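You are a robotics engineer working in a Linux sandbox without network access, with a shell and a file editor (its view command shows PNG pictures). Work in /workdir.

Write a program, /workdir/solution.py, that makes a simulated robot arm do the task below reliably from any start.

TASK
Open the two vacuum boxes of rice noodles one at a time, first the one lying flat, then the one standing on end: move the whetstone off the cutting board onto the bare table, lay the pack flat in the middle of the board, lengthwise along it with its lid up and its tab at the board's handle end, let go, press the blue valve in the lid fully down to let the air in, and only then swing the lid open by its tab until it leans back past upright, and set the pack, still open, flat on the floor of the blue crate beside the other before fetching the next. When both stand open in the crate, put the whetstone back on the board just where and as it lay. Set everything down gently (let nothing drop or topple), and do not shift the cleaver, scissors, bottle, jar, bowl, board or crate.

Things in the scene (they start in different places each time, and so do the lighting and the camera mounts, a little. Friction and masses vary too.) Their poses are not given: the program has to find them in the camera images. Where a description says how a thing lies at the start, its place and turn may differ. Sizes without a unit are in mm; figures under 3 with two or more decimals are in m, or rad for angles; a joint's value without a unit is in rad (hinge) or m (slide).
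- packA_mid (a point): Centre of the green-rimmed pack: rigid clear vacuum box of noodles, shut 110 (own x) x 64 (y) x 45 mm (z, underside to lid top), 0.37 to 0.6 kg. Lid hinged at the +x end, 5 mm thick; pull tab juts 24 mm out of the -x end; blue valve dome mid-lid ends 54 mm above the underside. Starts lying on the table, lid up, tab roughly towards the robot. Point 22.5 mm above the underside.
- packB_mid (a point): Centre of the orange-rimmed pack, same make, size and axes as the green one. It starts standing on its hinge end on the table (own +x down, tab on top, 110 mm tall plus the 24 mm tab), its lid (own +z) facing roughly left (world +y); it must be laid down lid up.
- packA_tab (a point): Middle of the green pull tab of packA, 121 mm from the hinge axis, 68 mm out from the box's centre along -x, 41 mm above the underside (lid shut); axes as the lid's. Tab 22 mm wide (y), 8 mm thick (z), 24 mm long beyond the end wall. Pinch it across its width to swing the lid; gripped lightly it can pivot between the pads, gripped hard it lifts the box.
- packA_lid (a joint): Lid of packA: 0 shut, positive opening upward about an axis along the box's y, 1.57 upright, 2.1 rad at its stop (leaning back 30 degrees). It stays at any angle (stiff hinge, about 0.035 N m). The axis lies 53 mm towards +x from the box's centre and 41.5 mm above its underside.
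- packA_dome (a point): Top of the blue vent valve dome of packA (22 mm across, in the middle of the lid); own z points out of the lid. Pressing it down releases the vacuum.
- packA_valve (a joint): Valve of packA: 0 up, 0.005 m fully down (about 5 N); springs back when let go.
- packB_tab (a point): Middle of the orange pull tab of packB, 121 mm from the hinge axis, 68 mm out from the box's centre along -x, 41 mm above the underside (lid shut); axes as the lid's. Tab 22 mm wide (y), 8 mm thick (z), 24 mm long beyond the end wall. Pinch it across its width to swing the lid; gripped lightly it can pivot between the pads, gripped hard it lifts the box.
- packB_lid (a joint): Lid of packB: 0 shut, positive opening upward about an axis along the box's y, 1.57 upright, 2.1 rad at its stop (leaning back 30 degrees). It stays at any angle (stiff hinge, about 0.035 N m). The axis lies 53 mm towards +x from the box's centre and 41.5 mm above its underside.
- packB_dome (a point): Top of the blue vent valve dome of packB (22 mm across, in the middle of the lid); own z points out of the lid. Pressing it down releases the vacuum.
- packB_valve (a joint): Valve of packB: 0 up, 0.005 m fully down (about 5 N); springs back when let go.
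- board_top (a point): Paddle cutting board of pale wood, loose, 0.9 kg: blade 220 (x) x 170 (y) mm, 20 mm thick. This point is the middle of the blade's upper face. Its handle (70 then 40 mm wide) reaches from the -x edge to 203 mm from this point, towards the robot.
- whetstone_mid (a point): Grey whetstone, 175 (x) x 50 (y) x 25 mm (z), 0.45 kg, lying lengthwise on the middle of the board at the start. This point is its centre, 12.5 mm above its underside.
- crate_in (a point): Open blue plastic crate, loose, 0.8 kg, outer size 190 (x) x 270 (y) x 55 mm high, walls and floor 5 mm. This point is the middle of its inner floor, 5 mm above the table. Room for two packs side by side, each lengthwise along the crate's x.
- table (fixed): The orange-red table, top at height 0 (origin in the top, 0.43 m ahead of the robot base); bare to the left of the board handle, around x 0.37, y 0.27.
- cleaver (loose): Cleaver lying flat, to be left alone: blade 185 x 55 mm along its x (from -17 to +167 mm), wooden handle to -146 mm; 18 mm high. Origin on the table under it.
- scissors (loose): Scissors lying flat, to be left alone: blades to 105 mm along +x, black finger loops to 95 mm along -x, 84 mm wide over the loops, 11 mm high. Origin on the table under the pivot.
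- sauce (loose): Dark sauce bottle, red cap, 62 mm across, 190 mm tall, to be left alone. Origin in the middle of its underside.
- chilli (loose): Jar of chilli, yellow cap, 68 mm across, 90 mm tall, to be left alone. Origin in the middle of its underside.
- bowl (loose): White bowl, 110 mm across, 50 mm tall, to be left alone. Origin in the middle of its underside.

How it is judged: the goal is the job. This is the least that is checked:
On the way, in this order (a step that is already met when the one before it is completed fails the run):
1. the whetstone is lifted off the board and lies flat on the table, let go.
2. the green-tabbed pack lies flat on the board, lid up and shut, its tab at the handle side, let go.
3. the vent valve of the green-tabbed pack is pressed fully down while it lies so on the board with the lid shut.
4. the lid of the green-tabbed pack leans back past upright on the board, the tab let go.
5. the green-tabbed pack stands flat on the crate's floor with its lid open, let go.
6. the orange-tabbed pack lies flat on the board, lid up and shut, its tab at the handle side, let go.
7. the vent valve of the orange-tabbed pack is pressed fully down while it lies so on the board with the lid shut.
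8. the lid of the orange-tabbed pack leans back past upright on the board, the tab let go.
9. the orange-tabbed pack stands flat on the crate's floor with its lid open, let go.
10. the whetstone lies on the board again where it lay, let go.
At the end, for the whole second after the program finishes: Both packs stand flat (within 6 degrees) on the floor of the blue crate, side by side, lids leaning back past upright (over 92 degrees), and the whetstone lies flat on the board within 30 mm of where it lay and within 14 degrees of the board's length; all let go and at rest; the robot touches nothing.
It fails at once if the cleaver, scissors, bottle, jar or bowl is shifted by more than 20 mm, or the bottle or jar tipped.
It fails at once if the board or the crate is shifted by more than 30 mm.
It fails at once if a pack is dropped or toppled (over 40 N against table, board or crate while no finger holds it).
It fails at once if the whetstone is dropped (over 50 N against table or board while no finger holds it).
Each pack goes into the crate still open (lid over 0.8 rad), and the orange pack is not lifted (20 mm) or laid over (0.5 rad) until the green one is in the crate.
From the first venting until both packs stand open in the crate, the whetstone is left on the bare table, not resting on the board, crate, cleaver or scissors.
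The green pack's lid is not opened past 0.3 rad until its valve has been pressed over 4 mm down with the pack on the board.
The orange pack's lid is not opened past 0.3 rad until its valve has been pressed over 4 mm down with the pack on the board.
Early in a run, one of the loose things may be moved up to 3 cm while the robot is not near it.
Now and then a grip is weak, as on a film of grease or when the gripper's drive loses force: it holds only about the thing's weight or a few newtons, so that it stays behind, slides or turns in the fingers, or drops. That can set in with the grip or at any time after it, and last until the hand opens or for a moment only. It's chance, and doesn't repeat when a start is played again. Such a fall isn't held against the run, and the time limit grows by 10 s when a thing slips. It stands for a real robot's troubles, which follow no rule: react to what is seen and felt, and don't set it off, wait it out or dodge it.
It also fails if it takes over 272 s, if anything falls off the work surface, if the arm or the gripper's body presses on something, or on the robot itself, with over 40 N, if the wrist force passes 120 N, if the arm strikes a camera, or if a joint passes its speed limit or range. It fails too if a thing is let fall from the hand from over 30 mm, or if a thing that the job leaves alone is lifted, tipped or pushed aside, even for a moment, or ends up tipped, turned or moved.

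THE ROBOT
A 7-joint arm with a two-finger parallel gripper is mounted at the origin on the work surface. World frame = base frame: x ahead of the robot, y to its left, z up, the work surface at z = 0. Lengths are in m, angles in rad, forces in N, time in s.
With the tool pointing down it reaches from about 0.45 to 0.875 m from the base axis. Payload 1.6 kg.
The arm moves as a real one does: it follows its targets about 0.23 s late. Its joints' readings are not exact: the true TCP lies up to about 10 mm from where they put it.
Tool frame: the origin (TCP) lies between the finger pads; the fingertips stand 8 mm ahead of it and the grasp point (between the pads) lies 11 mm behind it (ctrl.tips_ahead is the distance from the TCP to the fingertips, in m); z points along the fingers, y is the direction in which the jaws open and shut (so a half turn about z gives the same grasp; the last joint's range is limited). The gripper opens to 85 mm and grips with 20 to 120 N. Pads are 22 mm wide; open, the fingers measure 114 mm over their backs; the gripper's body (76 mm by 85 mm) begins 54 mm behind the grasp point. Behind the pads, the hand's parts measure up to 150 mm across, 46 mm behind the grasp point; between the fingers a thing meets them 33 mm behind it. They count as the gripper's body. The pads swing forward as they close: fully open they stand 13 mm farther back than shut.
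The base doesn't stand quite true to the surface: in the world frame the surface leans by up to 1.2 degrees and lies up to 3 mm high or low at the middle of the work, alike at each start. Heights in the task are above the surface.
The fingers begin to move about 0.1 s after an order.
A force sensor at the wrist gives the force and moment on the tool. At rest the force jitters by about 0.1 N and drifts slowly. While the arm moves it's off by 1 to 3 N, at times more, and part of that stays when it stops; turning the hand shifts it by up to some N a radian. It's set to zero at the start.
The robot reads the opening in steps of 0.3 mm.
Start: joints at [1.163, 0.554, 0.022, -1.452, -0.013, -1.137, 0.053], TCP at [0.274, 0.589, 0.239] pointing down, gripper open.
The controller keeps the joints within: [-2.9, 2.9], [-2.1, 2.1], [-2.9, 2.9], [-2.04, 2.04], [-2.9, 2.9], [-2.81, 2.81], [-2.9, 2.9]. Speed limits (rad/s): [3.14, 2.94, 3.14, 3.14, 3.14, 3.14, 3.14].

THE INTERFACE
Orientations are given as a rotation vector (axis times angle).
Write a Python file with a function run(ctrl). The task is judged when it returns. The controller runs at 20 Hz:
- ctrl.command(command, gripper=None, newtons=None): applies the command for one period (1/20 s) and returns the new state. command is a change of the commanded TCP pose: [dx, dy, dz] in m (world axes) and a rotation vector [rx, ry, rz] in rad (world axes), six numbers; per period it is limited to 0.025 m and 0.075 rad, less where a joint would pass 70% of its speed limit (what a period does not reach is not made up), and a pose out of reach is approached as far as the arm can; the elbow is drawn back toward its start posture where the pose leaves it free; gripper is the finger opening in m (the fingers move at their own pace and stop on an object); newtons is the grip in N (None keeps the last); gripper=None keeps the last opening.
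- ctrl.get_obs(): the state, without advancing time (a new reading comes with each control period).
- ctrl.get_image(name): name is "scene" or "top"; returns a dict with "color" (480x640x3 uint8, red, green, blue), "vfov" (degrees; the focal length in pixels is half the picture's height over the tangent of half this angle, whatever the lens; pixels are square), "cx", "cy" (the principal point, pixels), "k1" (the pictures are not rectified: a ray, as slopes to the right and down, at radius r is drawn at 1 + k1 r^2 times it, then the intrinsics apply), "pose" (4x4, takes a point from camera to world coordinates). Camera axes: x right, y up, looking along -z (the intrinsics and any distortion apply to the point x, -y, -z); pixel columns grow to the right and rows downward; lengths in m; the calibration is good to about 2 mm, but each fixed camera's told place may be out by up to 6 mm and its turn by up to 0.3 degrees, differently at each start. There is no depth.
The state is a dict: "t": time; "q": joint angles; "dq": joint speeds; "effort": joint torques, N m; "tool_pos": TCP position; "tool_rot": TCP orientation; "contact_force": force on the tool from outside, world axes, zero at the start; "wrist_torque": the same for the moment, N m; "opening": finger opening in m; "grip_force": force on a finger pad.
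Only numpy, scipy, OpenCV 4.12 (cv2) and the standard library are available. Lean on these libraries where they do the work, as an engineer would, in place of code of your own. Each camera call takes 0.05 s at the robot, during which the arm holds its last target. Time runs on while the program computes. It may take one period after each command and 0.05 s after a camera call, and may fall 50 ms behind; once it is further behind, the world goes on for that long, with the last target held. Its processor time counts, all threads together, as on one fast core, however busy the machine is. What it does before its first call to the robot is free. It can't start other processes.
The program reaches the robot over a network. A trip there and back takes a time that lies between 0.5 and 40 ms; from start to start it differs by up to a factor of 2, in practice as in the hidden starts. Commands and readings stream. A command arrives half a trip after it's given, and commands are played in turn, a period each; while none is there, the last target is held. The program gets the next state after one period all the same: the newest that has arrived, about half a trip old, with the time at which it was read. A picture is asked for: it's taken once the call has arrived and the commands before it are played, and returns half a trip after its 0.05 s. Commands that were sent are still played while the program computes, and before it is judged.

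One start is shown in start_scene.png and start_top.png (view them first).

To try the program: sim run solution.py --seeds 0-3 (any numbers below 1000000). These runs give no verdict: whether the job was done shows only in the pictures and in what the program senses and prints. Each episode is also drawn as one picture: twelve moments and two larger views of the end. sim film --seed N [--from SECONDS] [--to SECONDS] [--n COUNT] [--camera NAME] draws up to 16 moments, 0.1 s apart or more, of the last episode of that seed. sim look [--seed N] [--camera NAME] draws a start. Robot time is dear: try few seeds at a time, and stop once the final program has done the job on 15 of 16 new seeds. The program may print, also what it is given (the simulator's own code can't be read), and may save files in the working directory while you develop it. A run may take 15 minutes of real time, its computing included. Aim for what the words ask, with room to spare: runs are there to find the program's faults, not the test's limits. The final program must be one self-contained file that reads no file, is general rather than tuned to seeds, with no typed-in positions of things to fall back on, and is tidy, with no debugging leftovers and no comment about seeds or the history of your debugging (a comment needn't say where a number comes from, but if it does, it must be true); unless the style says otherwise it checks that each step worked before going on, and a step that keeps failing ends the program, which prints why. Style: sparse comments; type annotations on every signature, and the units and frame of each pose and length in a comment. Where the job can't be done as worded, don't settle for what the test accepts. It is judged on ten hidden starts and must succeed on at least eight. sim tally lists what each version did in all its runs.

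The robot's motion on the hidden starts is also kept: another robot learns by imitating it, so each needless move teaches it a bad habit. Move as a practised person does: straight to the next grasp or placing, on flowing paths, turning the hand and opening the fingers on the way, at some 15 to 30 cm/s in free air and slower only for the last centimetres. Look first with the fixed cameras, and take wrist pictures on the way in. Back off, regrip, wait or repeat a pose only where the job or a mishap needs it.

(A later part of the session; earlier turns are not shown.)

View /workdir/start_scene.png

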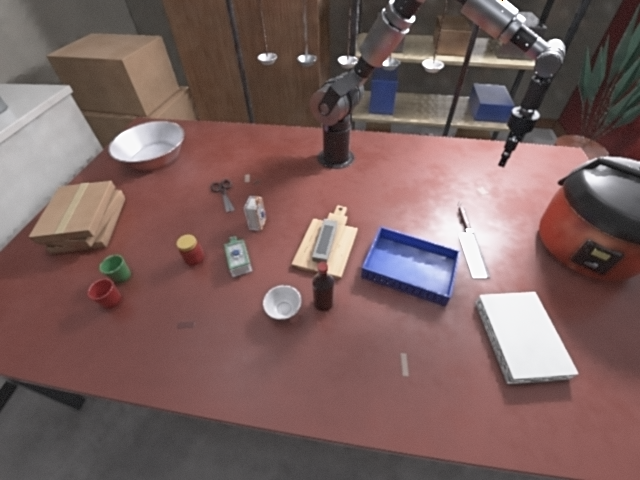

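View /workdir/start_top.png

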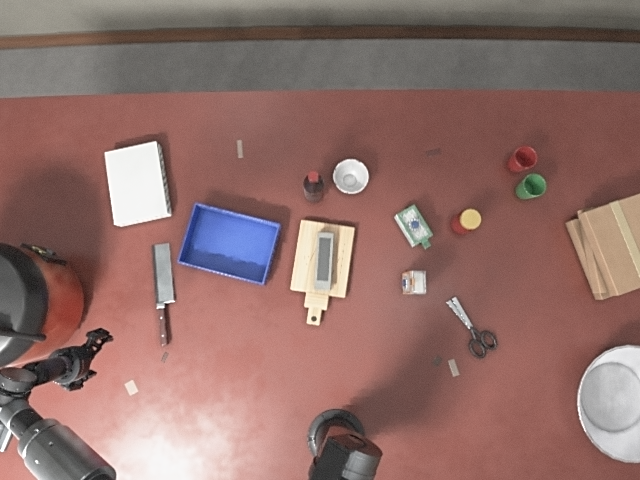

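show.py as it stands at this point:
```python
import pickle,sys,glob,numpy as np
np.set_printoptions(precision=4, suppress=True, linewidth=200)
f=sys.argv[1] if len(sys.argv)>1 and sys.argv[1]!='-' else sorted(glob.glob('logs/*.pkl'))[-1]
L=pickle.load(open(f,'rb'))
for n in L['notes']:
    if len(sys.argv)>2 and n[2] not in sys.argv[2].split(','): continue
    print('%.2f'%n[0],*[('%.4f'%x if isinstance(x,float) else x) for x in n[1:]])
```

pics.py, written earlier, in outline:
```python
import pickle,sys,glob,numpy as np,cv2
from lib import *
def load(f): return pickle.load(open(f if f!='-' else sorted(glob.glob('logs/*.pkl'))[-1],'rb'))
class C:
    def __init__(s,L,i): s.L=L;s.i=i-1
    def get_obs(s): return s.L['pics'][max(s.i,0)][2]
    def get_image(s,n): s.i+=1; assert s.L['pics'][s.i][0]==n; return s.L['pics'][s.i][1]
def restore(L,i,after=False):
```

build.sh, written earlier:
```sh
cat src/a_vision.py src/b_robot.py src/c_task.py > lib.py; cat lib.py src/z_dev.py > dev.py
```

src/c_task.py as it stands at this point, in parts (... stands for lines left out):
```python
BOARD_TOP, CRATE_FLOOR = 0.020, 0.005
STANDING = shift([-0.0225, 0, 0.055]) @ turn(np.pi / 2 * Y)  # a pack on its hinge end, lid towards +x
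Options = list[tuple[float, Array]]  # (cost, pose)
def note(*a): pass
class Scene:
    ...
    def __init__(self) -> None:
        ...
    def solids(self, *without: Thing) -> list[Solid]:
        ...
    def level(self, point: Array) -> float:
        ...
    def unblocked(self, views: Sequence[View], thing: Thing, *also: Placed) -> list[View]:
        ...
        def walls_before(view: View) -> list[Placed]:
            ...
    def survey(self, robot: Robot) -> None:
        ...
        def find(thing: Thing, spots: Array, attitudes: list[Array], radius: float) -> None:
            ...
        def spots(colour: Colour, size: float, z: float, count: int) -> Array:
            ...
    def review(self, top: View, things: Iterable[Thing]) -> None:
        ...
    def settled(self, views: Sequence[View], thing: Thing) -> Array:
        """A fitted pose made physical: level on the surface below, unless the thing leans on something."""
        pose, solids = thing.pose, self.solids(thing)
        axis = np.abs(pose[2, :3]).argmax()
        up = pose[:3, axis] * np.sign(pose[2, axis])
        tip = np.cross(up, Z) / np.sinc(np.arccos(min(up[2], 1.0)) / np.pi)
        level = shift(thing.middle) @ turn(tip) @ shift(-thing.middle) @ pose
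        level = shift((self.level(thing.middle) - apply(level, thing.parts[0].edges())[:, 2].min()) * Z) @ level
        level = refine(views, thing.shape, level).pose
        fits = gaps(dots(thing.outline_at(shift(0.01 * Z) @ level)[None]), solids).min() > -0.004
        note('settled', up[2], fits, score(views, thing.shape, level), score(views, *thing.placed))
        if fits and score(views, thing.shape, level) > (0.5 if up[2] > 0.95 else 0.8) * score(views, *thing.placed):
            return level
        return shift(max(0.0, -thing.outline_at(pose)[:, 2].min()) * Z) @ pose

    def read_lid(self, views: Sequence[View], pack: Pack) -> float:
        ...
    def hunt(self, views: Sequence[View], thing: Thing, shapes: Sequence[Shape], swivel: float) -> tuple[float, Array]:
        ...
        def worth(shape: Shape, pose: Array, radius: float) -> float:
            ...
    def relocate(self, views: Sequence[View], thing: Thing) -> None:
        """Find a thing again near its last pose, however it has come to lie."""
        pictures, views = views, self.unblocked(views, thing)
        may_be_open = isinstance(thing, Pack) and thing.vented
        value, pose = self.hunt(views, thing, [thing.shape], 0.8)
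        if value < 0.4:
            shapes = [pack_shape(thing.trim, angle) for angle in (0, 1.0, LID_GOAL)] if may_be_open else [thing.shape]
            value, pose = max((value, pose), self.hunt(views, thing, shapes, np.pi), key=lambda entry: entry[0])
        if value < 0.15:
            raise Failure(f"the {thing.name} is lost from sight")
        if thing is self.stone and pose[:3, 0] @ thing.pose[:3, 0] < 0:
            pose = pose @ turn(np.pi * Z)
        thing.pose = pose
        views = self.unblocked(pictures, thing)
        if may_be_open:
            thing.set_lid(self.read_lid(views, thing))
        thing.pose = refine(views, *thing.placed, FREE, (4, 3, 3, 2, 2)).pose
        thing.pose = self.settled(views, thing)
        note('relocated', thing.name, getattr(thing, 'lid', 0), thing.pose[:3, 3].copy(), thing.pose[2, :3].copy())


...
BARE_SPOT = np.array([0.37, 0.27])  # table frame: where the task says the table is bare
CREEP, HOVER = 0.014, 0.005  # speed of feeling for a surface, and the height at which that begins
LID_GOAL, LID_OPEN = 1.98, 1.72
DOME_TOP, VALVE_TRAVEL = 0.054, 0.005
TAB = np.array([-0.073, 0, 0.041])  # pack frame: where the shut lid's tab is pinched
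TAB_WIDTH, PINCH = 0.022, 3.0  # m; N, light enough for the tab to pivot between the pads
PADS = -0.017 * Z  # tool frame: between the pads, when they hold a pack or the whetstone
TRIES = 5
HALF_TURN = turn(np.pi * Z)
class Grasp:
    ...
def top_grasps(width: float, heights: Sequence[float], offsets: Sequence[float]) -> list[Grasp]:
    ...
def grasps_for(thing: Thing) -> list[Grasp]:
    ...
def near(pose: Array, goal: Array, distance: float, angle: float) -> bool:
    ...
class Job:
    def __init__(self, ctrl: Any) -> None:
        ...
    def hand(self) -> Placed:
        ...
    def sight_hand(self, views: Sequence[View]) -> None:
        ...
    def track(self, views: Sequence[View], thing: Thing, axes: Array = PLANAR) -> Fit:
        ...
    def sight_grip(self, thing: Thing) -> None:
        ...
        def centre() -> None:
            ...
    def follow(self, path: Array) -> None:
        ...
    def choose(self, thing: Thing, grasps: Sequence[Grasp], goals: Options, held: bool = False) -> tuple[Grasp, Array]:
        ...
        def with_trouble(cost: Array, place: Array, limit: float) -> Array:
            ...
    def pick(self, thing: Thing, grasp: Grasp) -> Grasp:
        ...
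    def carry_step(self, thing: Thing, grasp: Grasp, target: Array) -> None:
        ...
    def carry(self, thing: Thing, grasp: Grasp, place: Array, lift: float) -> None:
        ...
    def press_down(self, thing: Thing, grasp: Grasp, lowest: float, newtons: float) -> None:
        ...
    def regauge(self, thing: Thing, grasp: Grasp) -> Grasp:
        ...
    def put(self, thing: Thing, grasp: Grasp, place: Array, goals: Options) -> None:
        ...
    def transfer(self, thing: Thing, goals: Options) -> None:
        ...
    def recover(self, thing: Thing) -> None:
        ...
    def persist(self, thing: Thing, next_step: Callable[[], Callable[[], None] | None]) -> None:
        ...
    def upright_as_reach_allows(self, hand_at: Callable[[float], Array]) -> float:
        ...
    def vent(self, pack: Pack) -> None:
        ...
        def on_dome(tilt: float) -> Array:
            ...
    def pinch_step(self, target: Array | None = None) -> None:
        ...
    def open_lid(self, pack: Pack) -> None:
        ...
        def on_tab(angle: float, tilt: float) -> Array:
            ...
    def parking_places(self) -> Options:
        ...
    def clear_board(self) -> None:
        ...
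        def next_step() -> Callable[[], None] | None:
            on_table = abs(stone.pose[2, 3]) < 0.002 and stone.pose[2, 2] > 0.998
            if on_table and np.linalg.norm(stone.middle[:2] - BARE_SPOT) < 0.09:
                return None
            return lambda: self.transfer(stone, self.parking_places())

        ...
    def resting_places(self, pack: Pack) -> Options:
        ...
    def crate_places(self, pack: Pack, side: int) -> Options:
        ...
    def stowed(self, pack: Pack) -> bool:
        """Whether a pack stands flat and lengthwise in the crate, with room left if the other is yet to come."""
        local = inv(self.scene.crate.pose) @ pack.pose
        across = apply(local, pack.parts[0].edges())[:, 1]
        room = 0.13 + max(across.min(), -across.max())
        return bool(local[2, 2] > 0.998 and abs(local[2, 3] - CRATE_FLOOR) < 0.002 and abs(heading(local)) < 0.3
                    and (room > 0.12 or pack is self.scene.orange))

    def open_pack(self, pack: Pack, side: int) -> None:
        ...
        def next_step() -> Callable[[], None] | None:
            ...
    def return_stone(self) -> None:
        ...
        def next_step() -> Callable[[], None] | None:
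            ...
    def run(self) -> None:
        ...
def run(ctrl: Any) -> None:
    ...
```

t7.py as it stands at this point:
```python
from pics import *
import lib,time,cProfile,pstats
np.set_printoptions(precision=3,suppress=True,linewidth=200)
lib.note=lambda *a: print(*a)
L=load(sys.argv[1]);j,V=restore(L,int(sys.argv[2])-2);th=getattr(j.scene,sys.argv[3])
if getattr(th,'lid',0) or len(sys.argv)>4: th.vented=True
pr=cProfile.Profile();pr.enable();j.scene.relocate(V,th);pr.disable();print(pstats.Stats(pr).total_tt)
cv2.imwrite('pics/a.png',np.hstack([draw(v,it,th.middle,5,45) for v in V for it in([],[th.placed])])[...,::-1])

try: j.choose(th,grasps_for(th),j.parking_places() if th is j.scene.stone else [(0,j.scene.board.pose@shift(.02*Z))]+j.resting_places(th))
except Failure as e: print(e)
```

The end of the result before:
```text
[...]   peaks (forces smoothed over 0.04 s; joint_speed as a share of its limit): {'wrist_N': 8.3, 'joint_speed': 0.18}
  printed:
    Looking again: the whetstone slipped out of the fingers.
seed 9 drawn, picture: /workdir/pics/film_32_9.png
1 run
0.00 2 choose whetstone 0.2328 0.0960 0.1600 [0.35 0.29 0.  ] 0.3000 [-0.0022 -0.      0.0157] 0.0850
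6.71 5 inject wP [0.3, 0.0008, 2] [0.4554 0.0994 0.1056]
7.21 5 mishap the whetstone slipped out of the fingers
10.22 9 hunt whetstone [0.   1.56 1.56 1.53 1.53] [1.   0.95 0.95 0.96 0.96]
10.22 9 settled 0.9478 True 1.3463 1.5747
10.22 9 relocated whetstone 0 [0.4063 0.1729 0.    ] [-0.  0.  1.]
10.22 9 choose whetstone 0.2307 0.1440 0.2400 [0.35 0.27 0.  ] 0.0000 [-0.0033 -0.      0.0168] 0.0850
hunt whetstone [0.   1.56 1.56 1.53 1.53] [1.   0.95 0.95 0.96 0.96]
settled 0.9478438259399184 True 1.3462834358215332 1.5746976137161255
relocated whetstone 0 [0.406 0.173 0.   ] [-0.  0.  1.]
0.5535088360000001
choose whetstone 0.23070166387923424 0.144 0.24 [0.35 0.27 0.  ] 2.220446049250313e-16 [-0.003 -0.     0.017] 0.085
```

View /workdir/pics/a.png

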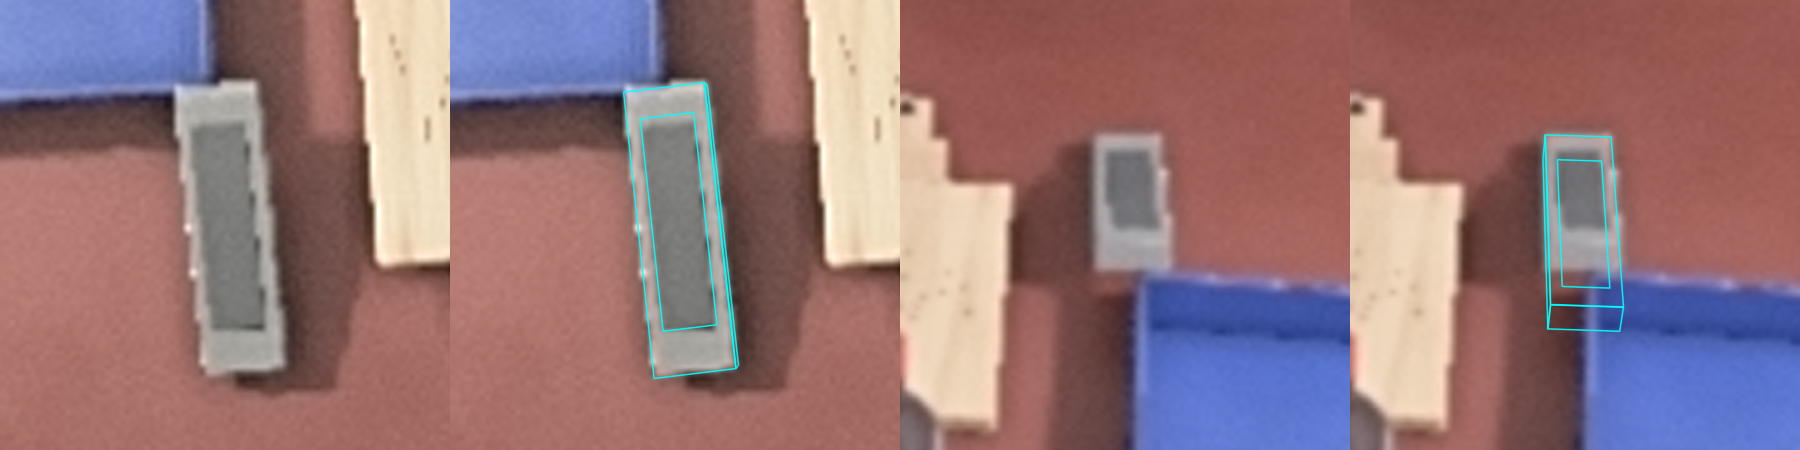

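```bash
cd /workdir; python3 - <<'E'
s=open('src/c_task.py').read()
s=s.replace("solids).min() > -0.004","solids).min() > -0.002")
s=s.replace("if fits and score(views, thing.shape, level) > (0.5 if up[2] > 0.95 else 0.8) * score(views, *thing.placed):","if up[2] > np.cos(0.1) or fits and score(views, thing.shape, level) > 0.93 * score(views, *thing.placed):")
open('src/c_task.py','w').write(s)
E
sh build.sh; sim run inj.py --seeds 9,11;  for f in $(ls logs/*.pkl | tail -2); do echo $f; python3 show.py $f inject,hunt,relocated,mishap,contact,touch,levelled,regauge,settled; done
```

```text
seed 9: ran (99.77 s, 10.6 s of it while the program computed)
  peaks (forces smoothed over 0.04 s; joint_speed as a share of its limit): {'wrist_N': 56.58, 'joint_speed': 0.65}
  printed:
    Looking again: the whetstone slipped out of the fingers.
    Looking again: the green pack shifted in the fingers.
    Looking again: the orange pack sank in the fingers and touched something.
    Looking again: the orange pack slipped out of the fingers.
    Looking again: the fingers did not close on the orange pack.
    Stopped: there is no clear way for the hand.
    log /workdir/logs/1799231425_11032.pkl t 96.925
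seed 11: ran (80.88 s, 8.82 s of it while the program computed)
  peaks (forces smoothed over 0.04 s; joint_speed as a share of its limit): {'wrist_N': 64.8, 'joint_speed': 0.44}
  printed:
    Looking again: the whetstone slipped out of the fingers.
    Looking again: the green pack shifted in the fingers.
    Looking again: the orange pack slipped out of the fingers.
    Looking again: the orange pack slipped out of the fingers.
    Stopped: there is no way to hold the orange pack and set it down.
    log /workdir/logs/1799231425_11033.pkl t 74.8417
seed 9 drawn, picture: /workdir/pics/film_34_9.png
seed 11 drawn, picture: /workdir/pics/film_34_11.png
2 run
logs/1799231425_11032.pkl
6.70 5 inject wP [0.3, 0.0008, 2] [0.4554 0.0994 0.1056]
7.20 5 mishap the whetstone slipped out of the fingers
10.22 9 hunt whetstone [0.   1.56 1.56 1.54 1.53] [1.   0.95 0.95 0.96 0.96]
10.22 9 settled 0.9478 False 1.3483 1.5774
10.22 9 relocated whetstone 0 [0.4105 0.1691 0.031 ] [ 0.3164 -0.0396  0.9478]
15.84 12 touch whetstone 0.0036
16.64 12 levelled 0.0035
22.23 17 inject gB [0.3, 0.0008, 1] [ 0.5603 -0.1194  0.0565]
22.98 17 contact green pack [-3.5303 -1.5205 33.4064] [ 0.0038 -0.0032  0.0122]
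24.57 17 touch green pack 0.0145
25.27 17 levelled 0.0145
25.57 17 mishap the green pack shifted in the fingers
28.14 21 hunt green pack [0.   0.92 0.89 0.9  0.82] [1.   1.   0.97 0.99 0.97]
28.14 21 settled 0.9978 True 0.9370 0.9232
28.14 21 relocated green pack 0.0000 [0.4994 0.0006 0.02  ] [0. 0. 1.]
44.00 25 touch green pack 0.0001
50.33 30 inject oT [0.1, 0.003, 6] [ 0.491  -0.263   0.1096]
51.03 30 contact orange pack [-1.8544 -1.9546  6.9634] [-0.013  -0.1258  0.0613]
52.18 30 mishap the orange pack sank in the fingers and touched something
55.50 34 hunt orange pack [0.   0.62 0.62 0.35 0.38] [ 0.76 -0.01 -0.01  0.81  0.99]
55.50 34 settled 0.9993 True 0.6566 0.6620
55.50 34 relocated orange pack 0.0000 [ 0.5082 -0.1675  0.055 ] [-1. -0. -0.]
63.88 37 touch orange pack 0.0044
68.80 41 touch orange pack 0.0030
80.78 47 inject oC [0.62, 0.003, 6] [0.5567 0.1767 0.0963]
81.38 47 mishap the orange pack slipped out of the fingers
84.69 51 hunt orange pack [0.   0.3  0.3  0.25 0.25] [ 1.  1.  1. -1. -1.]
84.69 51 hunt orange pack [0.   0.34 0.34 0.22 0.41] [1.   0.67 0.62 0.81 0.68]
84.69 51 settled 0.7763 True 0.1888 0.4807
84.69 51 relocated orange pack 0.0000 [0.6006 0.2518 0.047 ] [0.7763 0.1332 0.6161]
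93.41 52 mishap the fingers did not close on the orange pack
96.92 56 hunt orange pack [0.   0.43 0.32 0.42 0.44] [0.62 0.67 0.74 0.72 0.71]
96.92 56 settled 0.6927 True 0.3051 0.4689
96.92 56 relocated orange pack 0.0000 [0.5959 0.2532 0.034 ] [0.2193 0.6871 0.6927]
logs/1799231425_11033.pkl
6.61 5 inject wP [0.3, 0.0008, 2] [0.4296 0.1026 0.0949]
7.06 5 mishap the whetstone slipped out of the fingers
10.12 9 hunt whetstone [0.   1.51 1.53 1.48 1.52] [1.   1.   0.99 0.93 1.  ]
10.12 9 settled 0.9940 True 1.5375 1.5652
10.12 9 relocated whetstone 0 [0.4015 0.1938 0.    ] [-0. -0.  1.]
14.60 12 inject gB [0.3, 0.0008, 1] [ 0.482  -0.1776  0.0577]
15.55 12 touch green pack 0.0154
16.45 12 levelled 0.0145
16.75 12 mishap the green pack shifted in the fingers
19.32 16 hunt green pack [0.   0.87 0.9  0.86 0.75] [1.   0.99 1.   0.98 0.97]
19.32 16 settled 0.9957 True 0.9146 0.8970
19.32 16 relocated green pack 0.0000 [0.4993 0.0012 0.02  ] [ 0. -0.  1.]
35.15 20 touch green pack 0.0007
41.33 25 inject oT [0.1, 0.003, 6] [ 0.591  -0.2607  0.1133]
41.58 25 contact orange pack [ 9.6317 -1.9856  1.1356] [ 0.0683 -0.2027  0.0709]
41.98 25 mishap the orange pack slipped out of the fingers
45.20 29 hunt orange pack [0.   0.63 0.63 0.2  0.15] [ 0.48 -0.01 -0.01 -0.96 -0.96]
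45.20 29 settled 0.9998 True 0.6296 0.6382
45.20 29 relocated orange pack 0.0000 [ 0.5884 -0.2249  0.055 ] [-1. -0.  0.]
53.19 32 touch orange pack 0.0035
58.98 36 touch orange pack -0.0007
70.97 42 inject oC [0.62, 0.003, 6] [0.5418 0.1683 0.0947]
71.57 42 mishap the orange pack slipped out of the fingers
74.84 46 hunt orange pack [0.   0.24 0.24 0.21 0.1 ] [ 1.   -0.03 -0.03  0.98 -0.98]
74.84 46 hunt orange pack [0.   0.4  0.39 0.27 0.29] [1.   0.37 0.38 0.26 0.24]
74.84 46 settled 0.9476 True 0.2931 0.4373
74.84 46 relocated orange pack 0.0000 [0.5583 0.2398 0.0322] [ 0.0336 -0.9476  0.3176]
```

```bash
cd /workdir; export OMP_NUM_THREADS=1; python3 t7.py logs/*_11032.pkl 51 orange >/dev/null; cp pics/a.png pics/r1.png; python3 t7.py logs/*_11032.pkl 56 orange x >/dev/null; cp pics/a.png pics/r2.png; python3 t7.py logs/*_11033.pkl 46 orange >/dev/null; python3 -c "
import cv2,numpy as np;cv2.imwrite('pics/a.png',np.vstack([cv2.imread('pics/%s.png'%i) for i in ('r1','r2','a')]))"
python3 - <<'E'
from pics import *
for f in sorted(glob.glob('logs/*.pkl'))[-2:]:
    L=load(f);cur=[]
    for n in L['notes']:
        if n[2]=='push': cur.append(n[4]);nm=n[3]
        elif n[2] in('touch','mishap') and cur:
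            a=np.array(cur);print(nm,n[2],a.min(0).round(1),a.max(0).round(1),np.median(a,0).round(1));cur=[]
E
```

View /workdir/pics/a.png

```text
whetstone mishap [-0.5 -0.9 -5.3] [1.  0.7 0.2] [ 0.2 -0.2 -4.5]
whetstone touch [-0.8 -1.4 -5.1] [ 0.9  1.2 -3.1] [ 0.3  0.1 -4. ]
green pack touch [ -3.5  -2.  -14.4] [ 2.6  1.2 33.4] [-0.1 -0.1 -4.6]
green pack touch [-0.5 -1.1 -5.5] [ 1.1  1.1 -3.9] [ 0.   0.1 -4.7]
orange pack mishap [-1.9 -2.  -6.1] [2.2 0.7 7. ] [ 0.1 -0.3 -3.6]
orange pack touch [-0.9 -1.5 -5.9] [ 0.5  0.6 -4.4] [-0.3 -0.4 -5.1]
orange pack touch [-1.  -0.8 -5.8] [ 0.3  1.4 -4.7] [-0.3 -0.1 -5.4]
orange pack mishap [-1.1 -1.6 -5.7] [1.3 0.8 1.2] [ 0.1 -0.1 -4.8]
whetstone mishap [-0.5 -1.2 -5.4] [1.1 1.3 0.2] [ 0.3 -0.3 -4.1]
green pack touch [ -0.9  -1.4 -15.7] [1.2 2.2 1.4] [-0.1  0.4 -4. ]
green pack touch [-0.7 -1.2 -5.2] [ 0.7  1.  -2.7] [ 0.1 -0.3 -4. ]
orange pack mishap [-0.8 -2.  -4.9] [9.6 0.4 1.1] [-0.4 -0.2 -4.2]
orange pack touch [-1.9 -1.4 -5.9] [ 1.3  0.7 -3.5] [-0.3 -0.4 -4.5]
orange pack touch [-1.2 -0.7 -5.1] [ 0.2  1.2 -3.6] [-0.4  0.1 -4.3]
orange pack mishap [-0.7 -2.  -5.4] [1.  0.6 0.7] [-0.  -0.2 -4.3]
```

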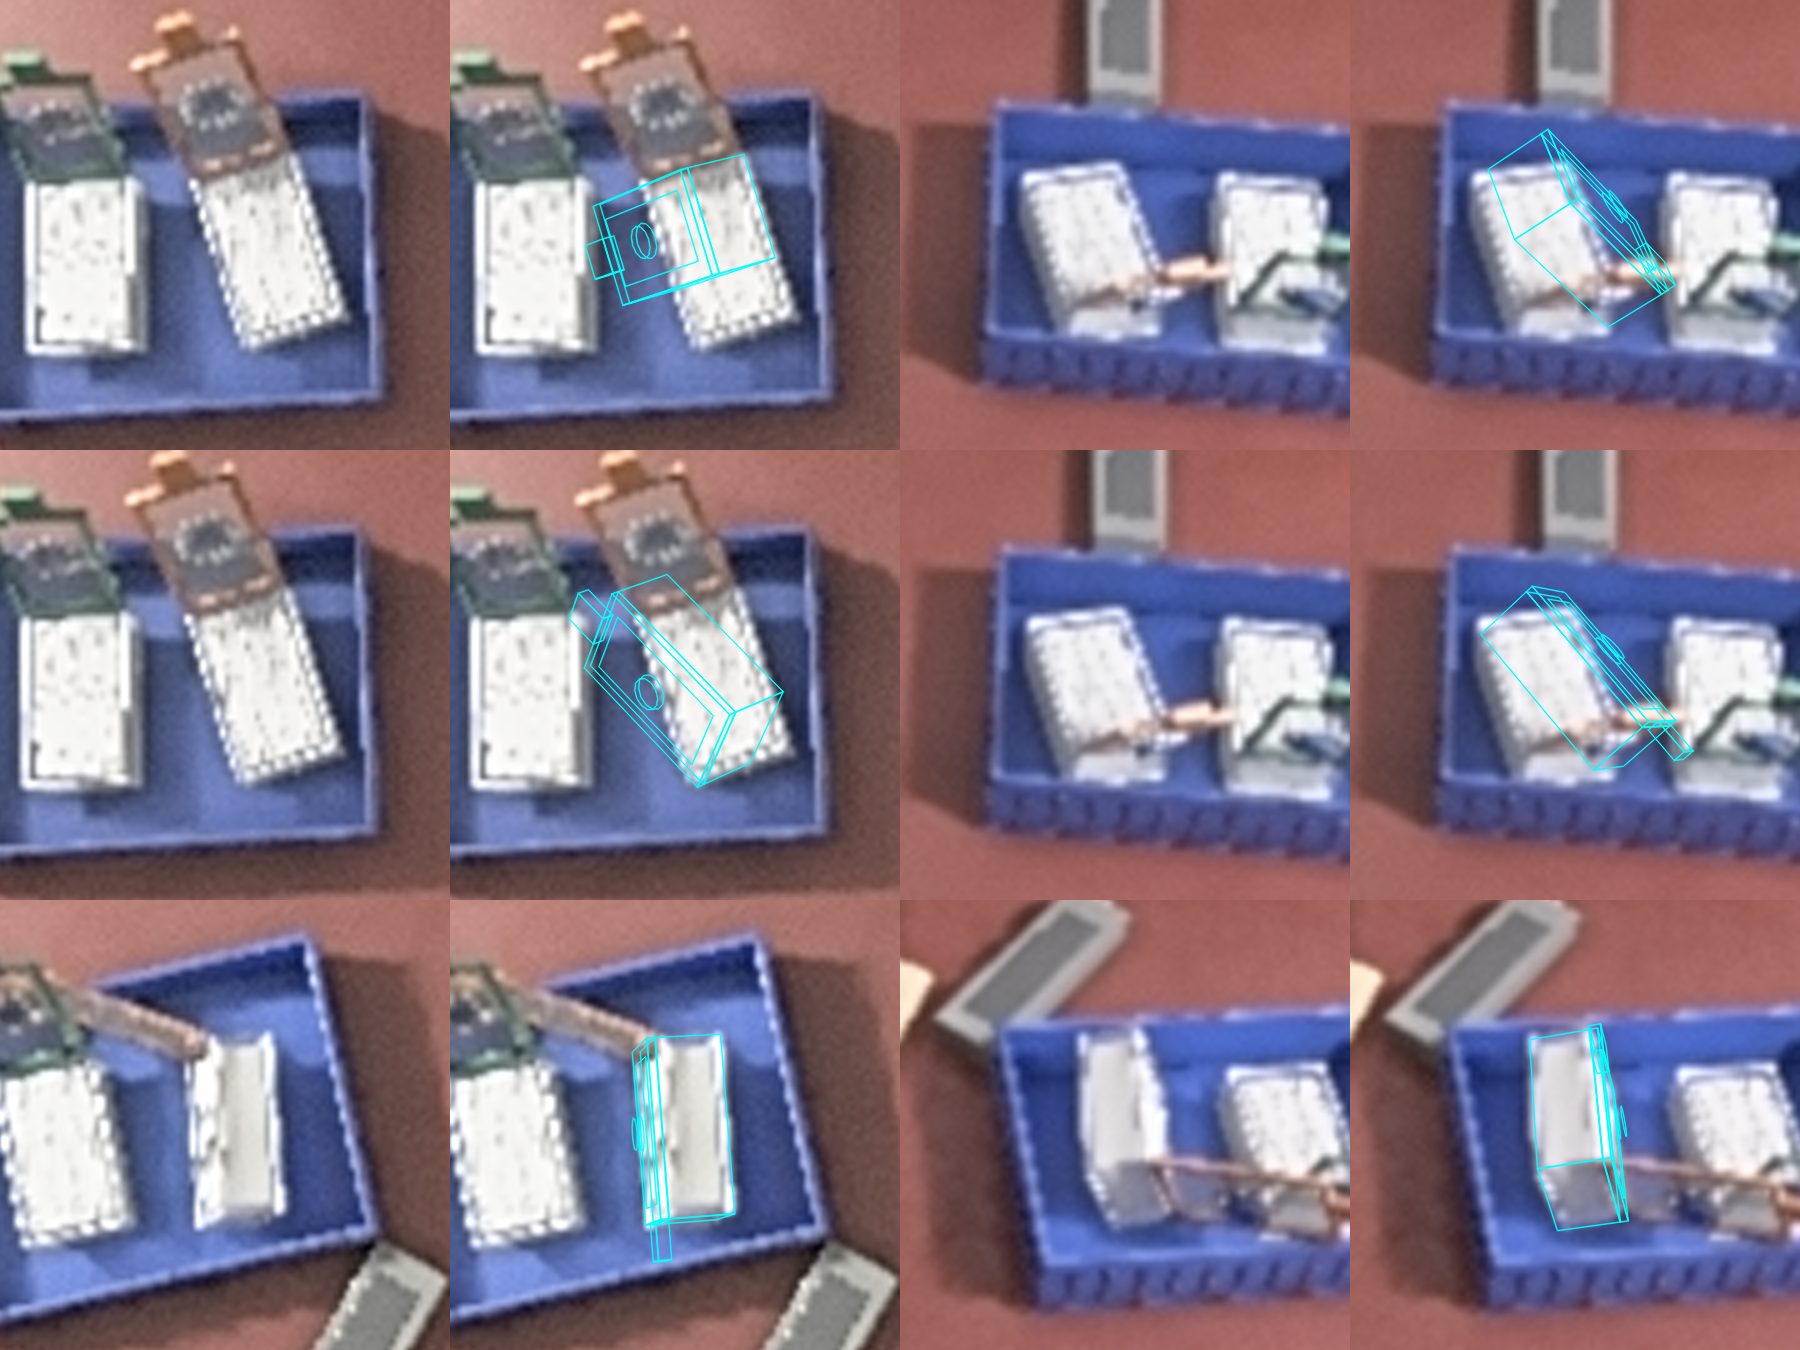

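```bash
cd /workdir; python3 - <<'E'
s=open('src/c_task.py').read()
a=s.index("        may_be_open = isinstance");b=s.index("        if thing is self.stone and pose[:3, 0]")
s=s[:a]+'''        vented = isinstance(thing, Pack) and thing.vented
        shapes = [thing.shape]
        if vented and not thing.opened:
            shapes = [pack_shape(thing.trim, angle) for angle in (0.0, 0.7, 1.4, LID_GOAL)]
        value, pose = self.hunt(views, thing, shapes, 0.8)
        if value < (0.22 if vented else 0.4):
            value, pose = max((value, pose), self.hunt(views, thing, shapes, np.pi), key=lambda entry: entry[0])
        if value < 0.12:
            raise Failure(f"the {thing.name} is lost from sight")
'''+s[b:]
s=s.replace("        if may_be_open:\n","        if vented:\n")
s=s.replace("""            if on_table and np.linalg.norm(stone.middle[:2] - BARE_SPOT) < 0.09:""","""            room = gaps(dots(stone.outline_at(stone.pose)[None]), scene.solids(stone)).min()
            if on_table and room > 0.01 and np.linalg.norm(stone.middle[:2] - BARE_SPOT) < 0.09:""")
s=s.replace("abs(heading(local)) < 0.3\n","abs(heading(local)) < 0.45\n")
open('src/c_task.py','w').write(s)
s=open('t7.py').read()
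s=s.replace("th.vented=True","th.vented=th.opened=True")
open('t7.py','w').write(s)
E
sh build.sh; export OMP_NUM_THREADS=1; python3 t7.py logs/*_11032.pkl 51 orange; cp pics/a.png pics/r1.png; python3 t7.py logs/*_11033.pkl 46 orange; cp pics/a.png pics/r2.png; python3 t7.py logs/*_4838.pkl 34 green; python3 t7.py logs/*_29731.pkl 29 green;  python3 -c "
import cv2,numpy as np;cv2.imwrite('pics/a.png',np.vstack([cv2.imread('pics/%s.png'%i) for i in ('r1','r2','a')]))"
```

View /workdir/pics/a.png

```text
hunt orange pack [0.   0.3  0.3  0.25 0.25] [ 1.  1.  1. -1. -1.]
lid orange pack 1.98 [0.36 0.29 0.28 0.27 0.26 0.26 0.27 0.28 0.28 0.31 0.3  0.29 0.26 0.26 0.31 0.26]
settled 0.99741359827401 True 0.278883196413517 0.3325999230146408
relocated orange pack 1.98 [0.587 0.25  0.005] [0. 0. 1.]
1.1769439110000008
choose orange pack 0.6309321693845255 0.24 -0.0 [0.495 0.005 0.02 ] 0.058452356152378857 [ 0.024 -0.     0.015] 0.085
hunt orange pack [0.   0.24 0.24 0.21 0.1 ] [ 1.   -0.03 -0.03  0.98 -0.98]
lid orange pack 1.98 [0.32 0.29 0.27 0.25 0.26 0.26 0.25 0.24 0.23 0.23 0.23 0.24 0.24 0.26 0.29 0.31]
settled 0.9955934455443917 True 0.2886272668838501 0.2920103073120117
relocated orange pack 1.98 [0.56  0.238 0.037] [-0. -1.  0.]
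1.1227923529999997
there is no way to hold the orange pack and set it down
hunt green pack [0.   0.39 0.38 0.39 0.27] [ 1.    1.    1.    1.   -0.05]
lid green pack 1.98 [0.43 0.24 0.25 0.23 0.21 0.21 0.21 0.21 0.21 0.26 0.3  0.23 0.21 0.26 0.4  0.32]
settled 0.9994903028827894 True 0.4041129946708679 0.4011462777853012
relocated green pack 1.98 [0.584 0.237 0.005] [-0.  0.  1.]
1.081713303999999
choose green pack 0.13201464191061713 0.0 -0.0 [0.528 0.013 0.02 ] -0.2317619209268042 [ 0.    -0.     0.015] 0.085
hunt green pack [0.   0.53 0.54 0.53 0.37] [1.   1.   1.   1.   0.93]
lid green pack 1.98 [0.57 0.35 0.33 0.32 0.3  0.28 0.28 0.3  0.31 0.35 0.37 0.29 0.32 0.41 0.54 0.43]
settled 0.9987000616239674 True 0.527349516749382 0.5418337136507034
relocated green pack 1.98 [0.626 0.353 0.005] [-0.  0.  1.]
1.1224644229999992
choose green pack 1.582429386987735 0.8159999999999998 0.16 [0.472 0.029 0.02 ] -0.023980249758440052 [-0.027 -0.     0.029] 0.085
```

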